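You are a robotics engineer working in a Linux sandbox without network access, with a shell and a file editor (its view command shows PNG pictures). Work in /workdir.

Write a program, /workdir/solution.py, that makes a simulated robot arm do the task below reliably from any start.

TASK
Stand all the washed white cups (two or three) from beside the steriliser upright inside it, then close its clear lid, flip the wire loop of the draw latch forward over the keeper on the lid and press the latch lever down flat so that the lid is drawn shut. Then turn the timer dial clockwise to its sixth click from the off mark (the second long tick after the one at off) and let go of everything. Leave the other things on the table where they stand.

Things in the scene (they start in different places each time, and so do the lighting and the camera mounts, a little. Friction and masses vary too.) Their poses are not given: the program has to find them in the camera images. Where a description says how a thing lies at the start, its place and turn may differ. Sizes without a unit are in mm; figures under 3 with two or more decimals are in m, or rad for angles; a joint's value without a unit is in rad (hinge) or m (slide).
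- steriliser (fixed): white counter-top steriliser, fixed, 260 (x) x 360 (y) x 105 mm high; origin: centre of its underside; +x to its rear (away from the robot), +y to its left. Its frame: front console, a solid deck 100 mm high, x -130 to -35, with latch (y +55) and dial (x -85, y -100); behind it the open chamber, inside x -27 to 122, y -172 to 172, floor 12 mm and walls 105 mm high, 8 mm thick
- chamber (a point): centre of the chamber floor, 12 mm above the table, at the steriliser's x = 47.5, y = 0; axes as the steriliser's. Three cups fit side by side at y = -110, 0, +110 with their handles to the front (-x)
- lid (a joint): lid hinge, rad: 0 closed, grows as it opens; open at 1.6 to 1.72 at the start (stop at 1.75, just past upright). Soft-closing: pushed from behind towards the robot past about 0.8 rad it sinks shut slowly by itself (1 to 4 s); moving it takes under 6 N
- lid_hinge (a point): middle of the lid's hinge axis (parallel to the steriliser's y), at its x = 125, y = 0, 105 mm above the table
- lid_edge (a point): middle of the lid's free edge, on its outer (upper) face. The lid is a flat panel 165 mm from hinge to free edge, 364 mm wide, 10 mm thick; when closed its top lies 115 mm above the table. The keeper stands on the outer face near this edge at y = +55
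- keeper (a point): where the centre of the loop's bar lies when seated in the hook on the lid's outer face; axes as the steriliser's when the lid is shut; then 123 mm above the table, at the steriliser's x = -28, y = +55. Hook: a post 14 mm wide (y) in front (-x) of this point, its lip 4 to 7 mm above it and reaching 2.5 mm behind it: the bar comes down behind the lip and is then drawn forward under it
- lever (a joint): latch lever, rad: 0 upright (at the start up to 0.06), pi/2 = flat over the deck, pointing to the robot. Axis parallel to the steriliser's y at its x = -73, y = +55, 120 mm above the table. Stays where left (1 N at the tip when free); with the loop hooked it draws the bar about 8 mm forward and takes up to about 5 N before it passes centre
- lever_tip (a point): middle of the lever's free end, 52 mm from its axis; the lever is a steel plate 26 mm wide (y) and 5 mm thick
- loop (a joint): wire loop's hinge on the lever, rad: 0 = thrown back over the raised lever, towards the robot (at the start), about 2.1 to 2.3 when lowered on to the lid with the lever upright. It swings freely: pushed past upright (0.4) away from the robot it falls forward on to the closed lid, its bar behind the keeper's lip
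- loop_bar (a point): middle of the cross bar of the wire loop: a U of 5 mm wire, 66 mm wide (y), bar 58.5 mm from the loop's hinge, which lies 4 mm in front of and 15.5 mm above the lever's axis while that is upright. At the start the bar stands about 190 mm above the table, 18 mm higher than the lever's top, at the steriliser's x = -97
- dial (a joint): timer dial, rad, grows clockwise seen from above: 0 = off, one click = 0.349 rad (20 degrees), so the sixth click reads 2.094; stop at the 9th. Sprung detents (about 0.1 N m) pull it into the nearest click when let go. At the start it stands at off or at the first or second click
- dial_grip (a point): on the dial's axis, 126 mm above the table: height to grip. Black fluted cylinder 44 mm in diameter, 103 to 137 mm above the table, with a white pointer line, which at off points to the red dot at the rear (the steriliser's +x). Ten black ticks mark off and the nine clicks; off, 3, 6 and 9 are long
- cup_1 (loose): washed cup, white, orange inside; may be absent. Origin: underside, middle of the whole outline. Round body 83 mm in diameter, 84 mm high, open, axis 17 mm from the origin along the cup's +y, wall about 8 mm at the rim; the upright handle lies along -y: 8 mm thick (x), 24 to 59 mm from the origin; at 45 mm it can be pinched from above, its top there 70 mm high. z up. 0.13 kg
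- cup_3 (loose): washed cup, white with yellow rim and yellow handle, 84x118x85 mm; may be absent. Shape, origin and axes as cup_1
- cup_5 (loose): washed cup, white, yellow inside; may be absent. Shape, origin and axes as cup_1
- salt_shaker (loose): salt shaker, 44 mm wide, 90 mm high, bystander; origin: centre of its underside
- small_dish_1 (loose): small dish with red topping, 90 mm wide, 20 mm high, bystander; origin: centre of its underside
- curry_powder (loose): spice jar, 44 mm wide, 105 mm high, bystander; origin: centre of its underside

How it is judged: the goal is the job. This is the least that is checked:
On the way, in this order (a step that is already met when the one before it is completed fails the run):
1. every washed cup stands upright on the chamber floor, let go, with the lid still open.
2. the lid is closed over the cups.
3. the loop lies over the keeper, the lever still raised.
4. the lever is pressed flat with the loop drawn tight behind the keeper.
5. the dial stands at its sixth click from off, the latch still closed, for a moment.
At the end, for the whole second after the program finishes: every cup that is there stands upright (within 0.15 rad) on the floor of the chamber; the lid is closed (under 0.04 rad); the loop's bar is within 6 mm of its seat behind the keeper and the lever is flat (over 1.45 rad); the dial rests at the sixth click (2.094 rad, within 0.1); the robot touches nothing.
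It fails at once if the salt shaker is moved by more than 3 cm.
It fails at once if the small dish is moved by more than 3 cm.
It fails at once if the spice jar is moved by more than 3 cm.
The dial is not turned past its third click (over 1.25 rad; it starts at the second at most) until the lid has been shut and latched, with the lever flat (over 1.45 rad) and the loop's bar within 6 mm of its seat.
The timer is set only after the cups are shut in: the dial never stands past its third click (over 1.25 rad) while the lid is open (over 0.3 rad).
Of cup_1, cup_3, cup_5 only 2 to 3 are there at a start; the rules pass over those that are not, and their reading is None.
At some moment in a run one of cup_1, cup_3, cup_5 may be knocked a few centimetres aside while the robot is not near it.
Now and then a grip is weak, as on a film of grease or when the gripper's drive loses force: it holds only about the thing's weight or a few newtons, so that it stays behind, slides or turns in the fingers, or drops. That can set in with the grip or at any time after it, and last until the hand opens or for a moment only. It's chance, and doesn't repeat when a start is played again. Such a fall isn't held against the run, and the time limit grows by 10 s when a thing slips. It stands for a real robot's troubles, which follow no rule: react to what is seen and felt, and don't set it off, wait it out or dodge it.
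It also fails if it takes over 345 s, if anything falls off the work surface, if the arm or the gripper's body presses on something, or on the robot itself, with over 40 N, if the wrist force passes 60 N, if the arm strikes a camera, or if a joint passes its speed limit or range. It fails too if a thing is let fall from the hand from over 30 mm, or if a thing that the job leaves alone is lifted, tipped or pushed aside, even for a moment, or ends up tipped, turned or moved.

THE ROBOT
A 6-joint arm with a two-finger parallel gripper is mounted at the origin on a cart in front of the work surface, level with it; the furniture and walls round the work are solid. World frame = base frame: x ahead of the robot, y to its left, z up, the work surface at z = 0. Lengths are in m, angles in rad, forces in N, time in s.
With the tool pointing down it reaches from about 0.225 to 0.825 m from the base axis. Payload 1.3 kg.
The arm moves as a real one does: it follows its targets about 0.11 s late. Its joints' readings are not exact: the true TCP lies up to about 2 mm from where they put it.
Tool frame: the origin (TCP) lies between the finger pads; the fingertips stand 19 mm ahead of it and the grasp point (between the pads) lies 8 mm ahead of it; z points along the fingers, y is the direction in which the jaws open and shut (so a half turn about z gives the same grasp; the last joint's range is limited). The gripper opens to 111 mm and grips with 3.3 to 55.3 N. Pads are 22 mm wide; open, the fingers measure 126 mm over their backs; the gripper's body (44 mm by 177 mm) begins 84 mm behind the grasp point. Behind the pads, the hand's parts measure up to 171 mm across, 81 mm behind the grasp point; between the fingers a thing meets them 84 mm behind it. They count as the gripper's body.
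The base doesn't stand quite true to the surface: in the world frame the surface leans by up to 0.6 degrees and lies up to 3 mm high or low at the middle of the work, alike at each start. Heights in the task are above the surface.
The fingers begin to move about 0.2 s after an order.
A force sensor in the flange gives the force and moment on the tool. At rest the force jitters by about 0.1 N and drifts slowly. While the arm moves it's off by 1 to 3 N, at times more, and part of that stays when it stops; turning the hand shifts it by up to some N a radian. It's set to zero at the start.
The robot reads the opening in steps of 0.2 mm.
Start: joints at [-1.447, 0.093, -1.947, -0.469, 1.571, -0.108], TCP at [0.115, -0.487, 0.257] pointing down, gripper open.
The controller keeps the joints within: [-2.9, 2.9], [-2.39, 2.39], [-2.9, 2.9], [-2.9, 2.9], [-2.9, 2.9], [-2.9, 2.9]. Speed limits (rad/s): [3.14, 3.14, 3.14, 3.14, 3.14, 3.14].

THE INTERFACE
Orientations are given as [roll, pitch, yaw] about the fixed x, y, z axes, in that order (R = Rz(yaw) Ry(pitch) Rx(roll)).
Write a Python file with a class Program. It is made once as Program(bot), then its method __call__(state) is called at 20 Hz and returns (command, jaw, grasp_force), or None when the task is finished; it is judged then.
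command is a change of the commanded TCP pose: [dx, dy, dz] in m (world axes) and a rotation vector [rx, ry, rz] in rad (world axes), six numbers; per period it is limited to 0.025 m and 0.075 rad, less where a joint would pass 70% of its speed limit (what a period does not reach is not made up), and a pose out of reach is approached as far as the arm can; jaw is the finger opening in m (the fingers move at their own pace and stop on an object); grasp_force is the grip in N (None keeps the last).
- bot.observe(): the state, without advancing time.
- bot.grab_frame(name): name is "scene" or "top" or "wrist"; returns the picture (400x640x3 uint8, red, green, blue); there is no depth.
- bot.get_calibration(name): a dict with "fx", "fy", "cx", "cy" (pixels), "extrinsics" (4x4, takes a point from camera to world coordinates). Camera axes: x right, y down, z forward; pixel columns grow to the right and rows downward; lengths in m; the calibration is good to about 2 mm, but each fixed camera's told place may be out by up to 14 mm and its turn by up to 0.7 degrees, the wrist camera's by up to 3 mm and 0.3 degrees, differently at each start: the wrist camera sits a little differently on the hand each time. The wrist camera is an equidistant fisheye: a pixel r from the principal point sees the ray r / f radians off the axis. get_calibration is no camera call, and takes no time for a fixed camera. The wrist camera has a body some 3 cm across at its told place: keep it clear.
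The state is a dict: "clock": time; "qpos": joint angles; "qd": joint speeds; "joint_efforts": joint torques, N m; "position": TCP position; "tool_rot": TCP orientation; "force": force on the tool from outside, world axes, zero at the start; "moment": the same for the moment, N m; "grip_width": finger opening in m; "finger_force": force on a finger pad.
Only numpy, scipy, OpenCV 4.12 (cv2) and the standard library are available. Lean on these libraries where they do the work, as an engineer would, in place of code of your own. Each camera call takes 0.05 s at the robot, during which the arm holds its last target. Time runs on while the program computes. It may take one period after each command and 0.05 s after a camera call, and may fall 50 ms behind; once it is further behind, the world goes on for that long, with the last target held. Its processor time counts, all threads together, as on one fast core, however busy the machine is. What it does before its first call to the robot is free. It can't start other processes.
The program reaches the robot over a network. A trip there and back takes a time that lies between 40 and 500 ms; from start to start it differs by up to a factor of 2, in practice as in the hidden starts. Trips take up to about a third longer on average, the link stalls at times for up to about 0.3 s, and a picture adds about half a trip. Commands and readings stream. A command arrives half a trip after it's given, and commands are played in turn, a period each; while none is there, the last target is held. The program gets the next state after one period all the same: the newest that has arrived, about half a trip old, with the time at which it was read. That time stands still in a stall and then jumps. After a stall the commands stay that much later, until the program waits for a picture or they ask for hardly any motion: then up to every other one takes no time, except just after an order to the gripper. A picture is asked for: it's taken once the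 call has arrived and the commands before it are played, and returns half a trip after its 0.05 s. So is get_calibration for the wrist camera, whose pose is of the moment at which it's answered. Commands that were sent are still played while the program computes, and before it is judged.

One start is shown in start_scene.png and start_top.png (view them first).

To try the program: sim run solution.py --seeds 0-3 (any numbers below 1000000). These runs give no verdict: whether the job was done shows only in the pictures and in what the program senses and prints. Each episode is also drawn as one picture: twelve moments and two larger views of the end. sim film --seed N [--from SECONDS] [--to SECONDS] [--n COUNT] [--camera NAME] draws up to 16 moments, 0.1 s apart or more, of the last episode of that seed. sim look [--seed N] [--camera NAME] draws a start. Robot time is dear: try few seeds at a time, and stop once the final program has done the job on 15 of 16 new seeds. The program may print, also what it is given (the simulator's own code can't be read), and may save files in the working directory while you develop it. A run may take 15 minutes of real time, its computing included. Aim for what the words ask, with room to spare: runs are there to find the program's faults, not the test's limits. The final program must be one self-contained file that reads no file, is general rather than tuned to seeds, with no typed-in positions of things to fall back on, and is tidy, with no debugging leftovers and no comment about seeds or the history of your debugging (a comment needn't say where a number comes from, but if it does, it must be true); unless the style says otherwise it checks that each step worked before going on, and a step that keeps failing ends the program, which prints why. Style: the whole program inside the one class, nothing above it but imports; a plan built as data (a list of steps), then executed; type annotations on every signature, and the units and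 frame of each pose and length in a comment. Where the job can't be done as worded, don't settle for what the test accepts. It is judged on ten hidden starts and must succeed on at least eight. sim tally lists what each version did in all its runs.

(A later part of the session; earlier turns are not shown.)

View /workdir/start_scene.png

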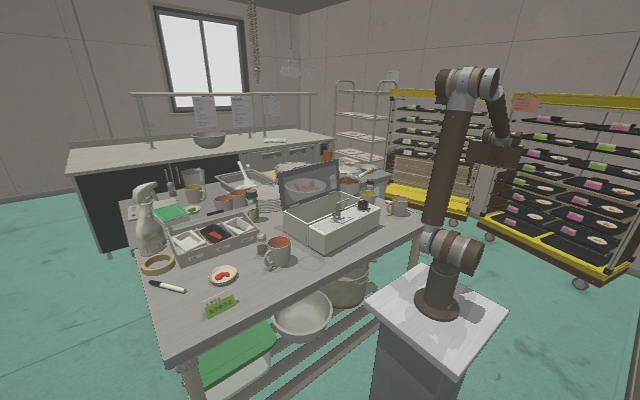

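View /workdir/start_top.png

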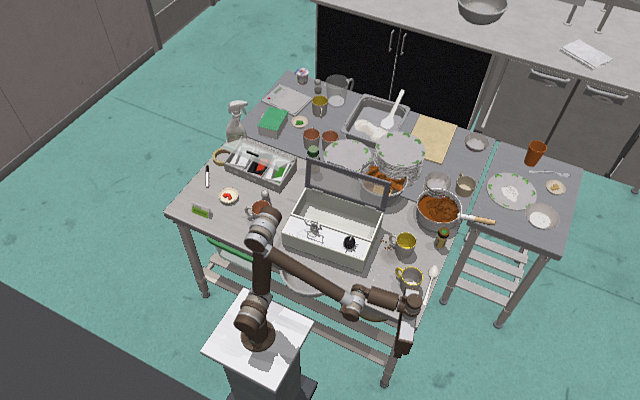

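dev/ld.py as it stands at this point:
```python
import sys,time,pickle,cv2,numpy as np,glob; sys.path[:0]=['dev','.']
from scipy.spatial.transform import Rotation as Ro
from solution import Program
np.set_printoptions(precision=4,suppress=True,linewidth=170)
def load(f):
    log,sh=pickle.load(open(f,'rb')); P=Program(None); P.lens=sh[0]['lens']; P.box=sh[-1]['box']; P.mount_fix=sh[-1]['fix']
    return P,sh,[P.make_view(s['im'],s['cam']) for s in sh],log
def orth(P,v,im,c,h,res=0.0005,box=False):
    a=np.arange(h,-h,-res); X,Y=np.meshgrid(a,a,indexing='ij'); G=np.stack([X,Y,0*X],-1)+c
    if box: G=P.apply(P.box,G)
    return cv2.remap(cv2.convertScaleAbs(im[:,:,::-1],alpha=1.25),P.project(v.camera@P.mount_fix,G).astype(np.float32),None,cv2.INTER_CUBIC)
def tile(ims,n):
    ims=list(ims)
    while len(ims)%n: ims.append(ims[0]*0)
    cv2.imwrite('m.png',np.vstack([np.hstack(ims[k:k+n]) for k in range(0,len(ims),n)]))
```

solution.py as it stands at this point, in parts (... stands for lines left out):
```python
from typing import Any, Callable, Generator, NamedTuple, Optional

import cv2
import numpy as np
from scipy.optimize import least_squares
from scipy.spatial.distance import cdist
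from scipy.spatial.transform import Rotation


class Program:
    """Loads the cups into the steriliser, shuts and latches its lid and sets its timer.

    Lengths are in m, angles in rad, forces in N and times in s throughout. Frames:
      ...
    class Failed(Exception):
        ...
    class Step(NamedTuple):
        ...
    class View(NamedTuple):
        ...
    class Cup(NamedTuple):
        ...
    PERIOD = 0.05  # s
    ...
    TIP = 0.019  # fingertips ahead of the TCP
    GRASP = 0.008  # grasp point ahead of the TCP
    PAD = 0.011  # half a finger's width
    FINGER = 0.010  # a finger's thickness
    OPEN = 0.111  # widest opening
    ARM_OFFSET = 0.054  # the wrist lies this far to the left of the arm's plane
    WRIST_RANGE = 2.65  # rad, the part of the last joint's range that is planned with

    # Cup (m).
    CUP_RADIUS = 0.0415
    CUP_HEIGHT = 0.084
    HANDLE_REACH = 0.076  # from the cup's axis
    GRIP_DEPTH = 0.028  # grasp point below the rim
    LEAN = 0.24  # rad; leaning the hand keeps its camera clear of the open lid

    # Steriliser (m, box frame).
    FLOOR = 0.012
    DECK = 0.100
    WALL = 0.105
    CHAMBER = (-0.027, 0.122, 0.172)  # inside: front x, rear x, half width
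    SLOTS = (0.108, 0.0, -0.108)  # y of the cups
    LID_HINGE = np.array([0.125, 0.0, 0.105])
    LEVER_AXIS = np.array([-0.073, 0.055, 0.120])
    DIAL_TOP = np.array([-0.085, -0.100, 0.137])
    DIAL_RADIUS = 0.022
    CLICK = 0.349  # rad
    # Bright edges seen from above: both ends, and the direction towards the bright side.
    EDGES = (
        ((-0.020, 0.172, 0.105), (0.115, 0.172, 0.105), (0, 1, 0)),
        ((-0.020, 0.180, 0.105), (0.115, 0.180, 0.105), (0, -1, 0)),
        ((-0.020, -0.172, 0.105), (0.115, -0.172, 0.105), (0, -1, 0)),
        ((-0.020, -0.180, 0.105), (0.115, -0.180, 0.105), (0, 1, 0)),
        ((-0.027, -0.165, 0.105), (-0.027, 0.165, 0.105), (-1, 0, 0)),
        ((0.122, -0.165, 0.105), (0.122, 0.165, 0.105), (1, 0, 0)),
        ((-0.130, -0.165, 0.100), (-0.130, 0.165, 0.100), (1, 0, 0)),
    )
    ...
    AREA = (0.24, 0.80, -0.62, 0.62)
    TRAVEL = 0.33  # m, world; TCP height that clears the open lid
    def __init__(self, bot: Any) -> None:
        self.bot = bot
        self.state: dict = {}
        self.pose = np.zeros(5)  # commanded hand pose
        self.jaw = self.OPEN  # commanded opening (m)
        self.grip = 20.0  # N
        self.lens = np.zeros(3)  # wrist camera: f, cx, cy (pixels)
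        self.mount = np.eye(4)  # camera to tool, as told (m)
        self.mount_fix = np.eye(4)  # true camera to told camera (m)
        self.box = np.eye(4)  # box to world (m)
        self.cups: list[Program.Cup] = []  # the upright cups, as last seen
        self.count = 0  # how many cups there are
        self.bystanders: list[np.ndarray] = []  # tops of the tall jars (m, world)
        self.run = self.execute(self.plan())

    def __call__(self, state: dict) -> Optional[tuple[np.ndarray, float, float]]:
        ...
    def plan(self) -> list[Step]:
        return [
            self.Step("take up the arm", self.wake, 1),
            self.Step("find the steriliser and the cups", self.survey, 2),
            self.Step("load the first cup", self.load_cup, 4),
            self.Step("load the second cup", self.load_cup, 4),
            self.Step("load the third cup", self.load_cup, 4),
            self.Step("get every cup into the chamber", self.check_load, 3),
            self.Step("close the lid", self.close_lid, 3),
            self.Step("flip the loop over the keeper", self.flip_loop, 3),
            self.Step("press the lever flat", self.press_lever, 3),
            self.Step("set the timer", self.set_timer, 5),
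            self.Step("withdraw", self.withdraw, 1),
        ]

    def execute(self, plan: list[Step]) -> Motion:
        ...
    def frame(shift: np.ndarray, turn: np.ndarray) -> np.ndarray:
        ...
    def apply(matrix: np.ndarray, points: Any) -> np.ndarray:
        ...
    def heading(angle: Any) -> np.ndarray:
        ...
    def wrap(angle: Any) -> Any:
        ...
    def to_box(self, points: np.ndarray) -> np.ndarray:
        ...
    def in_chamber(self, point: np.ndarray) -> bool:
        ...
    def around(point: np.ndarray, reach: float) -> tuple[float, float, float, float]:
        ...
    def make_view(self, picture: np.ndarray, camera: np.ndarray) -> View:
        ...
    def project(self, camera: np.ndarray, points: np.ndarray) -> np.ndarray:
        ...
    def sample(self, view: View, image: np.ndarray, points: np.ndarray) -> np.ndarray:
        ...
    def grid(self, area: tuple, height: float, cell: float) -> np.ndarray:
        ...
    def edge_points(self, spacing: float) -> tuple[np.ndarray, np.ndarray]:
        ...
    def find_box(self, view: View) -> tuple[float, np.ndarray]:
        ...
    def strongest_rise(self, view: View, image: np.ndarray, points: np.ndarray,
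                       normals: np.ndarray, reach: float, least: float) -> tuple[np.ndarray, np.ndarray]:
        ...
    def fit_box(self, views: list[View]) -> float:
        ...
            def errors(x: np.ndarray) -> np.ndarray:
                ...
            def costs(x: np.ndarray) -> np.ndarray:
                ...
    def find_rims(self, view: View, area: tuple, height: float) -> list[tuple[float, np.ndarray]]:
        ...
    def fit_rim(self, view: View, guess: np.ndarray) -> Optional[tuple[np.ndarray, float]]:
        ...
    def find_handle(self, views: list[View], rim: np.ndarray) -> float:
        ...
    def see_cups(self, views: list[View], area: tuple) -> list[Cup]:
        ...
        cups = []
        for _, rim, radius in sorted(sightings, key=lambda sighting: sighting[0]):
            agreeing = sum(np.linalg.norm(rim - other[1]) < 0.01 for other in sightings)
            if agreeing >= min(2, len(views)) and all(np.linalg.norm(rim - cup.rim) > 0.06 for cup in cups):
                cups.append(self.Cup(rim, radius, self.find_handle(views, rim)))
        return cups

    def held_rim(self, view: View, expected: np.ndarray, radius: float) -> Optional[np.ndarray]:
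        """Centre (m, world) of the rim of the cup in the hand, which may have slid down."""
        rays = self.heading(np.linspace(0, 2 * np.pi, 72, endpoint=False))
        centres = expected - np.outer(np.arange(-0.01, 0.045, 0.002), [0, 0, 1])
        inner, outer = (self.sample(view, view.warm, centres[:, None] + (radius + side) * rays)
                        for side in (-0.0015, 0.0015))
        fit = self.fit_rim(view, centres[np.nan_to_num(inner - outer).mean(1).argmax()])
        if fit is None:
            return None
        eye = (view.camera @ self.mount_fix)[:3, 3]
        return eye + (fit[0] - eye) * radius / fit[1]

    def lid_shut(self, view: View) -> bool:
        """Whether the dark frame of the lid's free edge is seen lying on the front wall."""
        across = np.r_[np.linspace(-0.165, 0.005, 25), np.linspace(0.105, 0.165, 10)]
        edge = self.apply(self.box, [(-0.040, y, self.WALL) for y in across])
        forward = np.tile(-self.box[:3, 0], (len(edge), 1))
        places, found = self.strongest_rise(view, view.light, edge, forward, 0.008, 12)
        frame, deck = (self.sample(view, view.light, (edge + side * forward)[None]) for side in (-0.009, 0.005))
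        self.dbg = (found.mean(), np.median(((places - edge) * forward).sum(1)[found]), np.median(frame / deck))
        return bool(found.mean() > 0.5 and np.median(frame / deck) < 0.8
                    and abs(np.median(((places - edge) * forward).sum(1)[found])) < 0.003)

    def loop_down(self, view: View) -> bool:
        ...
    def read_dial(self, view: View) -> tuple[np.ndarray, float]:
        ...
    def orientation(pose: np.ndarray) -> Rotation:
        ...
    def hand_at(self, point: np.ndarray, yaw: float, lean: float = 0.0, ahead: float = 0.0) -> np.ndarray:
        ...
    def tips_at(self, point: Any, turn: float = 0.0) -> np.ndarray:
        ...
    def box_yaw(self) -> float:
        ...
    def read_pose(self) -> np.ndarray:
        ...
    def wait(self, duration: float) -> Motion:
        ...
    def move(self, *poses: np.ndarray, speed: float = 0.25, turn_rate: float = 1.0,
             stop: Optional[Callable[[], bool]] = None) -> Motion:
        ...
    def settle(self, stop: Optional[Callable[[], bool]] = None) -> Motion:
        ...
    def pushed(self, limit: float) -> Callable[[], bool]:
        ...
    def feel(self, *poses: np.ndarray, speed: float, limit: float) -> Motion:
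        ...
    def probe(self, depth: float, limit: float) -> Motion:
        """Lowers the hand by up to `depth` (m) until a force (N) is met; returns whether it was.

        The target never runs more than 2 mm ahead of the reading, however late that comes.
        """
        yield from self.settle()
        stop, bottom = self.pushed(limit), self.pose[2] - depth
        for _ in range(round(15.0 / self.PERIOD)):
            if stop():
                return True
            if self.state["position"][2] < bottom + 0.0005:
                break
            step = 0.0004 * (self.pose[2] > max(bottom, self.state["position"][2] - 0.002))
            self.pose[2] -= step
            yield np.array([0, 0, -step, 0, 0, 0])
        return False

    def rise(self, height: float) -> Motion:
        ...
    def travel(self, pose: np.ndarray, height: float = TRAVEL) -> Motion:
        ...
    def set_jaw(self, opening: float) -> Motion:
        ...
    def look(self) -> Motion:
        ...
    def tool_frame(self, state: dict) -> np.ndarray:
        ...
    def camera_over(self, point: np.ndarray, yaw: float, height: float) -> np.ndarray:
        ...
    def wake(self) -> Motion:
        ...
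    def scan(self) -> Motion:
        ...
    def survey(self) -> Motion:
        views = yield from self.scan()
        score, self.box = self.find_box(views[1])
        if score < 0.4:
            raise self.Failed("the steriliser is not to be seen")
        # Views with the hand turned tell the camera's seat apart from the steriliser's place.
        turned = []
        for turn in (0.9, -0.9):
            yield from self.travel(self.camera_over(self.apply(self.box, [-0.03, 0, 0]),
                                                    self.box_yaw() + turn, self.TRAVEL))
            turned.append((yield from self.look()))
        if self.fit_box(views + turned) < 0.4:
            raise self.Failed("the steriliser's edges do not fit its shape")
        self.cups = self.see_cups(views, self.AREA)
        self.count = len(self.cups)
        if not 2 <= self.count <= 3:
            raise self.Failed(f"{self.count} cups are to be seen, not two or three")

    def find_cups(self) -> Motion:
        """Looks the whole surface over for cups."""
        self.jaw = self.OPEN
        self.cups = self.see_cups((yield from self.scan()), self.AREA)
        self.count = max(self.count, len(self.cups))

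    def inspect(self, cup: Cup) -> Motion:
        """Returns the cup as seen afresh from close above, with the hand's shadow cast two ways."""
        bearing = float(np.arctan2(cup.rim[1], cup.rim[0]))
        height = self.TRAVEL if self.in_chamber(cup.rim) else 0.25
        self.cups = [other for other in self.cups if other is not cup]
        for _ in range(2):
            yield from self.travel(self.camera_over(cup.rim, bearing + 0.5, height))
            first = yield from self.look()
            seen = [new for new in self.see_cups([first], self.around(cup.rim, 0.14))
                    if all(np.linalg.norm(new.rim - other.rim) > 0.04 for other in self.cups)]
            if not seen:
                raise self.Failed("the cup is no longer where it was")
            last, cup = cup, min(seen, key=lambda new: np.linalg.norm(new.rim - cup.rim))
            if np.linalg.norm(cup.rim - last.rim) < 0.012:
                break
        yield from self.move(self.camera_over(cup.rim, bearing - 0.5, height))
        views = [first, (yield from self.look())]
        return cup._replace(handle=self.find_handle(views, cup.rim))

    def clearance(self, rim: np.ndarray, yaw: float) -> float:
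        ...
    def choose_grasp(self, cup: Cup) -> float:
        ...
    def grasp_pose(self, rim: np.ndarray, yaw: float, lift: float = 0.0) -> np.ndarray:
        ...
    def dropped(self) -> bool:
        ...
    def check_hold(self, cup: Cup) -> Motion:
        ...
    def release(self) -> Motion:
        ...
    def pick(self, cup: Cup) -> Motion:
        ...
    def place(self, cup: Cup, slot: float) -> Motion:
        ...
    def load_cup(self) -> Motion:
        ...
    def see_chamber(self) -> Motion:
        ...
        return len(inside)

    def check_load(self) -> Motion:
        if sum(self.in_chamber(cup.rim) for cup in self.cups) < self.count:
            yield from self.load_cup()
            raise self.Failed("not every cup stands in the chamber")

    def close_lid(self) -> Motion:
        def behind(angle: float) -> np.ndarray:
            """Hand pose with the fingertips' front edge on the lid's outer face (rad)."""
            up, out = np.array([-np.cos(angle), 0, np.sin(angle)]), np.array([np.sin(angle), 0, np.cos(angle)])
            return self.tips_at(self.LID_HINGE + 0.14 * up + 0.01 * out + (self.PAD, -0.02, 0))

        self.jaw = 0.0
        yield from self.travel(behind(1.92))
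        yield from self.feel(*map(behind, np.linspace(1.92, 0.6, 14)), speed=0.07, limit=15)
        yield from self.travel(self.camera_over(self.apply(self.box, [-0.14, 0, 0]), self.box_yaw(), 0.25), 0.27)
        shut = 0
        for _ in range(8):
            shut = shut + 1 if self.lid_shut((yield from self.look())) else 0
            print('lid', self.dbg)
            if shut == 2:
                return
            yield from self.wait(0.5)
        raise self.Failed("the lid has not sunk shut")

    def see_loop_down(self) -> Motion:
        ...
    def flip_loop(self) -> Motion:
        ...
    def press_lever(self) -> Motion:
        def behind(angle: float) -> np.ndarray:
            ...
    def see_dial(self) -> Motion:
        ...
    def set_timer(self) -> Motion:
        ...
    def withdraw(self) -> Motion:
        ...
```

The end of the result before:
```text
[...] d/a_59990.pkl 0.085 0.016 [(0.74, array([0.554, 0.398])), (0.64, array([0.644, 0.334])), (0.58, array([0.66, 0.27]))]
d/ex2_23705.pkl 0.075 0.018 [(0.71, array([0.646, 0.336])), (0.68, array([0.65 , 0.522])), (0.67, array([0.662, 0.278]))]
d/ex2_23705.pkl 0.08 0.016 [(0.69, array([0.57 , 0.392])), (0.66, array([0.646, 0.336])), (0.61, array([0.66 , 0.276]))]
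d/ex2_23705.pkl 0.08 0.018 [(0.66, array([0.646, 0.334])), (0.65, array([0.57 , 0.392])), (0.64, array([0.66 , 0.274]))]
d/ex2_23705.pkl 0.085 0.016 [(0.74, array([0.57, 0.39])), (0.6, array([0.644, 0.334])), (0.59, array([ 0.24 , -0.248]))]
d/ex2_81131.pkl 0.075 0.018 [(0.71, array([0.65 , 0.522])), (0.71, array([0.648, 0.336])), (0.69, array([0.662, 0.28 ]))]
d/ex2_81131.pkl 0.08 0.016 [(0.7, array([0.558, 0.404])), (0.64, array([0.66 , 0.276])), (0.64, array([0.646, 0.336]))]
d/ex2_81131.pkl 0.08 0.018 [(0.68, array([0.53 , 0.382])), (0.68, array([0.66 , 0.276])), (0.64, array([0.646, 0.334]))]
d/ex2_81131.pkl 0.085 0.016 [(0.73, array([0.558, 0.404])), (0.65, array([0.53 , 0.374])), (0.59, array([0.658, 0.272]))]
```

```bash
cd /workdir; python3 - <<'E'
s=open('solution.py').read()
a=s.index("    def inspect(self"); b=s.index("    def close_lid(self")
new='''    def inside(self) -> list[Cup]:
        return [cup for cup in self.cups if self.in_chamber(cup.rim)]

    def outside(self) -> list[Cup]:
        return [cup for cup in self.cups if not self.in_chamber(cup.rim)]

    def refresh(self, seen: list[Cup]) -> None:
        """Moves each known cup to the sighting nearest to it, if one is near."""
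        for index, cup in enumerate(self.cups):
            near = [new for new in seen if np.linalg.norm(new.rim - cup.rim) < 0.06]
            if near:
                rim = min((new.rim for new in near), key=lambda rim: np.linalg.norm(rim - cup.rim))
                self.cups[index] = cup._replace(rim=rim)

    def inspect(self, cup: Cup) -> Motion:
        """Returns the cup as seen afresh from close above, with the hand's shadow cast two ways."""
        bearing = float(np.arctan2(cup.rim[1], cup.rim[0]))
        height = self.TRAVEL if self.to_box(cup.rim)[0] > 0.08 or self.in_chamber(cup.rim) else 0.25
        self.cups = [other for other in self.cups if other is not cup]
        self.jaw = self.OPEN
        for _ in range(2):
            yield from self.travel(self.camera_over(cup.rim, bearing + 0.5, height))
            first = yield from self.look()
            seen = self.see_cups([first], self.around(cup.rim, 0.2))
            self.refresh(seen)
            seen = [new for new in seen if all(np.linalg.norm(new.rim - other.rim) > 0.04 for other in self.cups)]
            if not seen:
                raise self.Failed("the cup is no longer where it was")
            last, cup = cup, min(seen, key=lambda new: np.linalg.norm(new.rim - cup.rim))
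            if np.linalg.norm(cup.rim - last.rim) < 0.012:
                break
        yield from self.move(self.camera_over(cup.rim, bearing - 0.5, height))
        views = [first, (yield from self.look())]
        fit = self.fit_rim(views[1], cup.rim)
        if fit is None:
            raise self.Failed("the cup has moved")
        return self.Cup(*fit, self.find_handle(views, cup.rim))

    @staticmethod
    def off_rectangle(points: np.ndarray, front: float, rear: float, half: float) -> np.ndarray:
        """Signed distance (m) of points from the rectangle front < x < rear, |y| < half."""
        over = np.stack([np.maximum(front - points[..., 0], points[..., 0] - rear), np.abs(points[..., 1]) - half])
        return np.linalg.norm(np.maximum(over, 0), axis=0) + np.minimum(over.max(0), 0)

    def room(self, points: np.ndarray) -> np.ndarray:
        """Level distance (m) from points (m, box) to the steriliser, the cups and the jars."""
        room = np.maximum(self.off_rectangle(points, -0.130, 0.130, 0.180),
                          -self.off_rectangle(points, *self.CHAMBER))
        discs = [(top, 0.022) for top in self.bystanders]
        for cup in self.cups:
            discs.append((cup.rim, self.CUP_RADIUS))
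            discs += [(cup.rim + reach * self.heading(cup.handle), 0.006) for reach in (0.05, 0.06, 0.07)]
        for centre, radius in discs:
            room = np.minimum(room, np.linalg.norm((points - self.to_box(centre))[..., :2], axis=-1) - radius)
        return room

    def hand_room(self, rims: np.ndarray, turns: np.ndarray) -> np.ndarray:
        """Least gap (m) round the hand, open on cups at `rims` (m, box) and turned (rad, box)."""
        ahead, across = self.heading(turns), self.heading(turns + np.pi / 2)
        back = self.CUP_RADIUS + self.PLAY + self.FINGER
        fingers = [rims + x * ahead + y * across for x in (-0.019, -0.004, 0.011) for y in (-back, back)]
        body = [rims + x * ahead + y * across for x in (-0.06, 0.002) for y in (-0.089, 0.089)]
        camera = rims + 0.03 * ahead
        lid = (0.125, 0.16, 0.182)  # where the open lid stands
        return np.min([*self.room(np.array(fingers)), *(self.off_rectangle(np.array(body), *lid) - 0.004),
                       self.off_rectangle(camera, *lid) - 0.022], axis=0)

    def choose_grasp(self, cup: Cup) -> float:
        """The hand's yaw (rad, world) for gripping a cup round its body, clear of its handle."""
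        bearing = np.arctan2(cup.rim[1], cup.rim[0]) - self.ARM_OFFSET / np.hypot(*cup.rim[:2])
        offsets = np.tile(np.linspace(-0.7, 0.7, 15), 2)
        wrists = self.wrap(cup.handle + np.repeat([0, np.pi], 15) + offsets - bearing)
        gaps = self.hand_room(self.to_box(cup.rim), bearing + wrists - self.box_yaw())
        gaps[np.abs(wrists) > self.WRIST_RANGE] = -1
        if self.in_chamber(cup.rim):
            gaps[np.abs(wrists) > np.pi / 2] = -1
        best = np.argmax(np.minimum(gaps, 0.02) - 0.008 * np.abs(offsets) - 0.001 * np.abs(wrists))
        if gaps[best] < -0.002:
            raise self.Failed("there is no room for the fingers round the cup")
        print('grasp', cup, 'offset', offsets[best], 'gap', gaps[best])
        return float(bearing + wrists[best])

    def choose_spot(self, side: float, handle: float) -> Optional[tuple[np.ndarray, float]]:
        """Rim centre (m, world) and hand yaw (rad, world) for standing a cup in the chamber.

        `side` is the cup's y (m, box) and `handle` its handle's heading from the hand's (rad).
        The outer places are filled first. Returns None if the cups already there leave no room.
        """
        taken = [self.to_box(cup.rim)[1] for cup in self.inside()]
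        free = [y for y in (self.SLOT, -self.SLOT) if all(abs(y - other) > 0.095 for other in taken)]
        slot = min(free or [0.0], key=lambda y: abs(y - side))
        depth = 0.046 - 0.015 * np.sign(np.cos(handle))  # leaves the handle room, at the rear or the front
        x, y, turns = (axis.ravel() for axis in np.meshgrid(
            np.arange(0.019, 0.08, 0.003), np.arange(-0.123, 0.124, 0.003), np.arange(-0.9, 0.91, 0.1)))
        rims = np.stack([x, y, np.full_like(x, self.FLOOR + self.CUP_HEIGHT)], -1)
        gaps = np.min([self.hand_room(rims, turns), self.room(rims) - self.CUP_RADIUS,
                       *(self.room(rims + reach * self.heading(turns + handle)) - 0.006
                         for reach in (0.055, self.HANDLE_REACH - 0.006))], axis=0)
        merit = np.minimum(gaps, 0.008) - 0.1 * np.hypot(x - depth, y - slot) - 0.005 * np.abs(turns)
        best = np.argmax(np.where(gaps > 0.003, merit, -np.inf))
        print('spot', rims[best], round(turns[best], 2), gaps[best])
        if gaps[best] <= 0.003:
            return None
        return self.apply(self.box, rims[best]), float(self.box_yaw() + turns[best])

    def grasp_pose(self, rim: np.ndarray, yaw: float, lift: float = 0.0) -> np.ndarray:
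        """Hand pose that holds a cup whose rim is `lift` (m) above `rim` (m, world)."""
        return self.hand_at(rim + (0, 0, lift - self.GRIP_DEPTH), yaw, self.LEAN, self.GRASP)

    def dropped(self) -> bool:
        return self.state["grip_width"] < 2 * self.CUP_RADIUS - 0.012

    def require_cup(self) -> None:
        """Fails the step if the cup has left the hand."""
        if self.dropped():
            self.held = None
            raise self.Failed("the cup has slipped out of the hand")

    def see_held(self) -> Motion:
        """Returns a view and how far (m, world) the cup has moved in the hand, None if unseen."""
        view = yield from self.look()
        self.require_cup()
        expected = self.apply(self.tool_frame(self.state), [0, 0, self.GRASP]) + (0, 0, self.GRIP_DEPTH)
        rim = self.held_rim(view, expected, self.held.radius)
        print('hold', None if rim is None else rim - expected, self.state['grip_width'], round(self.state['finger_force'], 1))
        return view, None if rim is None else rim - expected

    def release(self) -> Motion:
        """Opens the hand a little and lifts it straight off the cup."""
        self.held = None
        yield from self.set_jaw(2 * (self.CUP_RADIUS + self.PLAY))
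        yield from self.move(self.pose + (0, 0, 0.06, 0, 0), speed=0.1)

    def pick(self, cup: Cup) -> Motion:
        """Grips a cup and lifts it just off its support."""
        yaw = self.choose_grasp(cup)
        roomy = self.hand_room(self.to_box(cup.rim), yaw - self.box_yaw()) > 0.01
        self.jaw, self.grip = 2 * (self.CUP_RADIUS + self.PLAY) + 0.008 * roomy, 20.0
        yield from self.travel(self.grasp_pose(cup.rim, yaw, 0.075), self.pose[2])
        fit = self.fit_rim((yield from self.look()), cup.rim)
        if fit is None:
            raise self.Failed("the cup has moved")
        rim, radius = fit
        if (yield from self.feel(self.grasp_pose(rim, yaw, 0.055), self.grasp_pose(rim, yaw), speed=0.05, limit=7)):
            raise self.Failed("a finger has met something beside the cup")
        yield from self.set_jaw(0.0)
        if abs(self.state["grip_width"] - 2 * self.CUP_RADIUS) > 0.007:
            yield from self.release()
            raise self.Failed("the fingers have not closed on the cup's body")
        self.held, self.held_yaw = self.Cup(rim, radius, cup.handle), yaw
        yield from self.move(self.grasp_pose(rim, yaw, 0.015), speed=0.06)
        _, shift = yield from self.see_held()
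        if shift is None or shift[2] < -0.007:
            yield from self.probe(0.015, 3)
            yield from self.release()
            raise self.Failed("the cup slides in the fingers")

    def carry(self, *stops: tuple[np.ndarray, float]) -> Motion:
        """Takes the cup, high enough to clear the walls, over rim places (m, world) at hand yaws."""
        height = self.box[2, 3] + self.WALL + 0.035 + self.CUP_HEIGHT
        path = [self.grasp_pose(rim, yaw, height - rim[2]) for rim, yaw in stops]
        yield from self.move(np.r_[self.pose[:2], path[0][2], self.pose[3:]], *path, speed=0.2, stop=self.dropped)
        self.require_cup()

    def set_down(self, rim: np.ndarray, yaw: float) -> Motion:
        """Lowers the cup until it stands with its rim at `rim` (m, world), and lets it go."""
        _, shift = yield from self.see_held()
        margin = 0.04 if shift is None else 0.004  # m above the expected touch
        aim = rim if shift is None else rim - shift
        end = self.grasp_pose(aim, yaw, margin)
        if not (yield from self.feel(np.r_[end[:2], self.pose[2] - 0.01, end[3:]], end, speed=0.07, limit=7)):
            self.require_cup()
            yield from self.probe(margin + 0.012, 3)
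        self.require_cup()
        miss = self.state["position"][2] - self.grasp_pose(aim, yaw)[2]
        print('touch', round(miss, 4))
        if miss > 0.008:
            _, shift = yield from self.see_held()
            if shift is None or self.pose[2] + shift[2] - self.grasp_pose(rim, yaw)[2] > 0.008:
                raise self.Failed("the cup has met something on its way down")
        yield from self.release()

    def place(self) -> Motion:
        """Stands the cup in the hand in the chamber, or back where it was if there is no room."""
        side = self.to_box(self.held.rim)[1]
        gate = []
        if not self.in_chamber(self.held.rim):
            # The cup comes in over a side wall, between the latch and the open lid.
            gate = [(self.apply(self.box, [0.031, np.sign(side) * 0.24, 0]), self.box_yaw())]
            if self.inside():
                yield from self.carry(*gate)
                view, _ = yield from self.see_held()
                self.refresh(self.see_cups([view], self.around(self.box[:3, 3], 0.22)))
        spot = self.choose_spot(side, self.held.handle - self.held_yaw) or (self.held.rim, self.held_yaw)
        yield from self.carry(*gate, spot)
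        yield from self.set_down(*spot)
        if not self.in_chamber(spot[0]):
            raise self.Failed("a cup in the chamber has been moved into the way")
        middle = self.apply(self.box, [0.03, 0, 0])
        yield from self.travel(self.camera_over(middle, self.box_yaw(), self.TRAVEL))
        seen = self.see_cups([(yield from self.look())], self.around(middle, 0.22))
        self.cups = self.outside() + [cup for cup in seen if self.in_chamber(cup.rim)]
        print('chamber', [(self.to_box(c.rim), round(c.radius, 4), round(c.handle - self.box_yaw(), 2)) for c in self.inside()])

    def next_cup(self) -> Cup:
        """The leftmost cup outside or, if there is no room for it, the cup that is in its way."""
        cup = max(self.outside(), key=lambda cup: cup.rim[1])
        if self.choose_spot(self.to_box(cup.rim)[1], np.pi) is not None:
            return cup
        return min(self.inside(), key=lambda cup: abs(self.to_box(cup.rim)[1]))

    def load(self, number: int) -> Motion:
        """Sees to it that `number` cups, or all that there are, stand in the chamber."""
        for _ in range(4):
            if self.held is None:
                if len(self.cups) < self.count:
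                    yield from self.find_cups()
                if len(self.inside()) >= min(number, self.count):
                    return
                if not self.outside():
                    raise self.Failed("a cup is not standing anywhere")
                yield from self.pick((yield from self.inspect(self.next_cup())))
            yield from self.place()
        raise self.Failed("the cups do not stay standing in the chamber")

    def check_load(self) -> Motion:
        """Looks the surface over once more and loads any cup that is still outside."""
        if self.held is None:
            yield from self.find_cups()
        yield from self.load(self.count)

'''
s=s[:a]+new+s[b:]
s=s.replace('''self.load_cup, 4),
            self.Step("load the second cup", self.load_cup, 4),
            self.Step("load the third cup", self.load_cup, 4),
            self.Step("get every cup into the chamber", self.check_load, 3),''','''partial(self.load, 1), 4),
            self.Step("load the second cup", partial(self.load, 2), 4),
            self.Step("load the third cup, if any", partial(self.load, 3), 4),
            self.Step("leave no cup outside", self.check_load, 3),''')
s=s.replace("from typing","from functools import partial\nfrom typing").replace("from scipy.spatial.distance import cdist\n","")
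s=s.replace("    SLOTS = (0.108, 0.0, -0.108)  # y of the cups\n","    SLOT = 0.108  # y of the outer cups, either way\n")
s=s.replace("    LEAN = 0.24","    PLAY = 0.004  # between the cup and each opened finger\n    LEAN = 0.24")
s=s.replace("        self.count = 0  # how many cups there are\n","""        self.count = 0  # how many cups there are
        self.held: Optional[Program.Cup] = None  # the cup in the hand, as it stood when gripped
        self.held_yaw = 0.0  # the hand's yaw at that moment (rad, world)
""")
s=s.replace("np.arange(-0.01, 0.045, 0.002), [0, 0, 1])","np.arange(-0.02, 0.045, 0.002), [0, 0, 1])")
s=s.replace("""                    and abs(np.median(((places - edge) * forward).sum(1)[found])) < 0.003)""","""                    and np.median(((places - edge) * forward).sum(1)[found]) > -0.0025)""")
s=s.replace("self.apply(self.box, [-0.14, 0, 0])","self.apply(self.box, [-0.12, 0, 0])")
s=s.replace('''            if stop():
                return True
            if self.state["position"][2] < bottom''','''            if stop():
                yield from self.move(np.r_[self.pose[:2], self.state["position"][2], self.pose[3:]])
                return True
            if self.state["position"][2] < bottom''')
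s=s.replace('''    def held_rim(self''','''    def find_jars(self, views: list[View]) -> list[np.ndarray]:
        """Tops (m, world) of the spice jar and of the two best matches for the salt shaker."""
        cell = 0.002  # m
        radius = np.hypot(*np.mgrid[-10:11, -10:11]).astype(np.float32) * cell
        disc, ring = (radius <= 0.016).astype(np.float32), (np.abs(radius - 0.017) < 0.002).astype(np.float32)
        spot = (radius <= 0.008).astype(np.float32)
        dome = disc * ((radius ** 2)[disc > 0].mean() - radius ** 2)
        shaker_grid, jar_grid = (self.grid(self.AREA, self.box[2, 3] + top, cell) for top in (0.087, 0.105))
        shaker, jar = [], []
        for view in views:
            # The shaker's cap is a shaded dome; the jar's is brown round a green middle.
            light = np.log(np.nan_to_num(self.sample(view, view.light, shaker_grid)) + 10)
            spread = cv2.filter2D(light ** 2, -1, disc) - cv2.filter2D(light, -1, disc) ** 2 / disc.sum()
            shaker.append(cv2.filter2D(light, -1, dome / np.linalg.norm(dome)) / np.sqrt(spread + 0.6))
            green, warm = (np.clip(np.nan_to_num(self.sample(view, image, jar_grid)), 0, 0.4)
                           for image in (view.green, view.warm))
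            jar.append(cv2.filter2D(green, -1, spot / spot.sum()) * cv2.filter2D(warm, -1, ring / ring.sum()))
        tops = []
        for scores, grid, wanted in ((jar, jar_grid, 1), (shaker, shaker_grid, 2)):
            score = np.sort(scores, axis=0)[-2:].mean(0) * (self.room(self.to_box(grid)) > 0.015)
            score[self.off_rectangle(self.to_box(grid), *self.CHAMBER) < 0] = 0
            for _ in range(wanted):
                tops.append(grid[np.unravel_index(score.argmax(), score.shape)])
                score[np.linalg.norm(grid - tops[-1], axis=2) < 0.044] = 0
        return tops

    def held_rim(self''')
s=s.replace('''not two or three")
''','''not two or three")
        self.bystanders = self.find_jars(views)
        print('survey', self.box[:3, 3], self.box_yaw(), self.cups, self.bystanders)
''')
open('solution.py','w').write(s)
E
cat > dev/t5.py <<'E'
from ld import *
for f in sorted(glob.glob('d/ex2*')+glob.glob('d/a_*')):
    P,sh,V,log=load(f); P.cups=P.see_cups(V[:3],P.AREA); t=time.time(); print(P.find_jars(V[:3]),time.time()-t)
C=lambda x,y,h:P.Cup(P.apply(P.box,[x,y,.096]),.04,h+P.box_yaw())
for cups in ([],[C(.031,.108,0)],[C(.031,.108,0),C(.061,-.108,3.14)],[C(.031,.08,0),C(.061,-.108,3.14)],[C(.05,.065,0),C(.061,-.108,3.14)],[C(.061,.065,3.14),C(.061,-.108,3.14)],[C(.061,.05,3.14),C(.061,-.108,3.14)],[C(.05,.0,3.14)],[C(.05,.04,3.14)]):
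    P.cups=cups; print([P.to_box(c.rim) for c in cups])
    for h in (0,np.pi,np.pi+.6): t=time.time();P.choose_spot(-.3,h)
print(time.time()-t)
E
python3 dev/t5.py
```

```text
[array([ 0.69  , -0.436 ,  0.1011]), array([0.574 , 0.454 , 0.0831]), array([ 0.694 , -0.452 ,  0.0831])] 1.4596350193023682
[array([ 0.664 , -0.448 ,  0.1012]), array([0.554 , 0.396 , 0.0832]), array([0.642 , 0.334 , 0.0832])] 0.8456296920776367
[array([ 0.658 , -0.448 ,  0.1006]), array([0.568 , 0.388 , 0.0826]), array([0.63  , 0.362 , 0.0826])] 0.8765673637390137
[array([ 0.666 , -0.446 ,  0.1014]), array([0.558 , 0.402 , 0.0834]), array([0.63  , 0.364 , 0.0834])] 0.9797525405883789
[]
spot [ 0.031 -0.108  0.096] -0.0 0.008500000000000008
spot [ 0.061 -0.108  0.096] -0.0 0.008500000000000008
spot [ 0.061 -0.108  0.096] -0.0 0.008500000000000008
[array([0.031, 0.108, 0.096])]
spot [ 0.031 -0.108  0.096] -0.0 0.008500000000000008
spot [ 0.061 -0.108  0.096] -0.0 0.008500000000000008
spot [ 0.061 -0.108  0.096] -0.0 0.008500000000000008
[array([0.031, 0.108, 0.096]), array([ 0.061, -0.108,  0.096])]
spot [0.031 0.    0.096] -0.0 0.011152160449500917
spot [0.061 0.    0.096] -0.0 0.011152160449501146
spot [0.061 0.    0.096] -0.0 0.011152160449501146
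[array([0.031, 0.08 , 0.096]), array([ 0.061, -0.108,  0.096])]
spot [ 0.043 -0.018  0.096] -0.6 0.008342465270618181
spot [ 0.064 -0.006  0.096] -0.5 0.00850701021235866
spot [ 0.064 -0.006  0.096] -0.5 0.00850701021235866
[array([0.05 , 0.065, 0.096]), array([ 0.061, -0.108,  0.096])]
spot [ 0.019 -0.03   0.096] -0.3 0.0032623701705946084
spot [ 0.046 -0.021  0.096] -0.9 0.003092973000123442
spot [ 0.019 -0.123  0.096] -0.9 -0.03840179375804455
[array([0.061, 0.065, 0.096]), array([ 0.061, -0.108,  0.096])]
spot [ 0.019 -0.012  0.096] 0.2 0.004499999999999997
spot [ 0.019 -0.123  0.096] -0.9 -0.03840179375804455
spot [ 0.022 -0.015  0.096] 0.4 0.003997133299861219
[array([0.061, 0.05 , 0.096]), array([ 0.061, -0.108,  0.096])]
spot [ 0.019 -0.123  0.096] -0.9 -0.03840179375804455
spot [ 0.019 -0.123  0.096] -0.9 -0.03840179375804455
spot [ 0.019 -0.123  0.096] -0.9 -0.03840179375804455
[array([0.05 , 0.   , 0.096])]
spot [ 0.031 -0.108  0.096] -0.0 0.008500000000000008
spot [ 0.061 -0.108  0.096] -0.0 0.008500000000000008
spot [ 0.061 -0.108  0.096] -0.0 0.008500000000000008
[array([0.05 , 0.04 , 0.096])]
spot [ 0.031 -0.108  0.096] -0.0 0.008500000000000008
spot [ 0.061 -0.108  0.096] -0.0 0.008500000000000008
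spot [ 0.061 -0.108  0.096] -0.0 0.008500000000000008
0.12292933464050293
```

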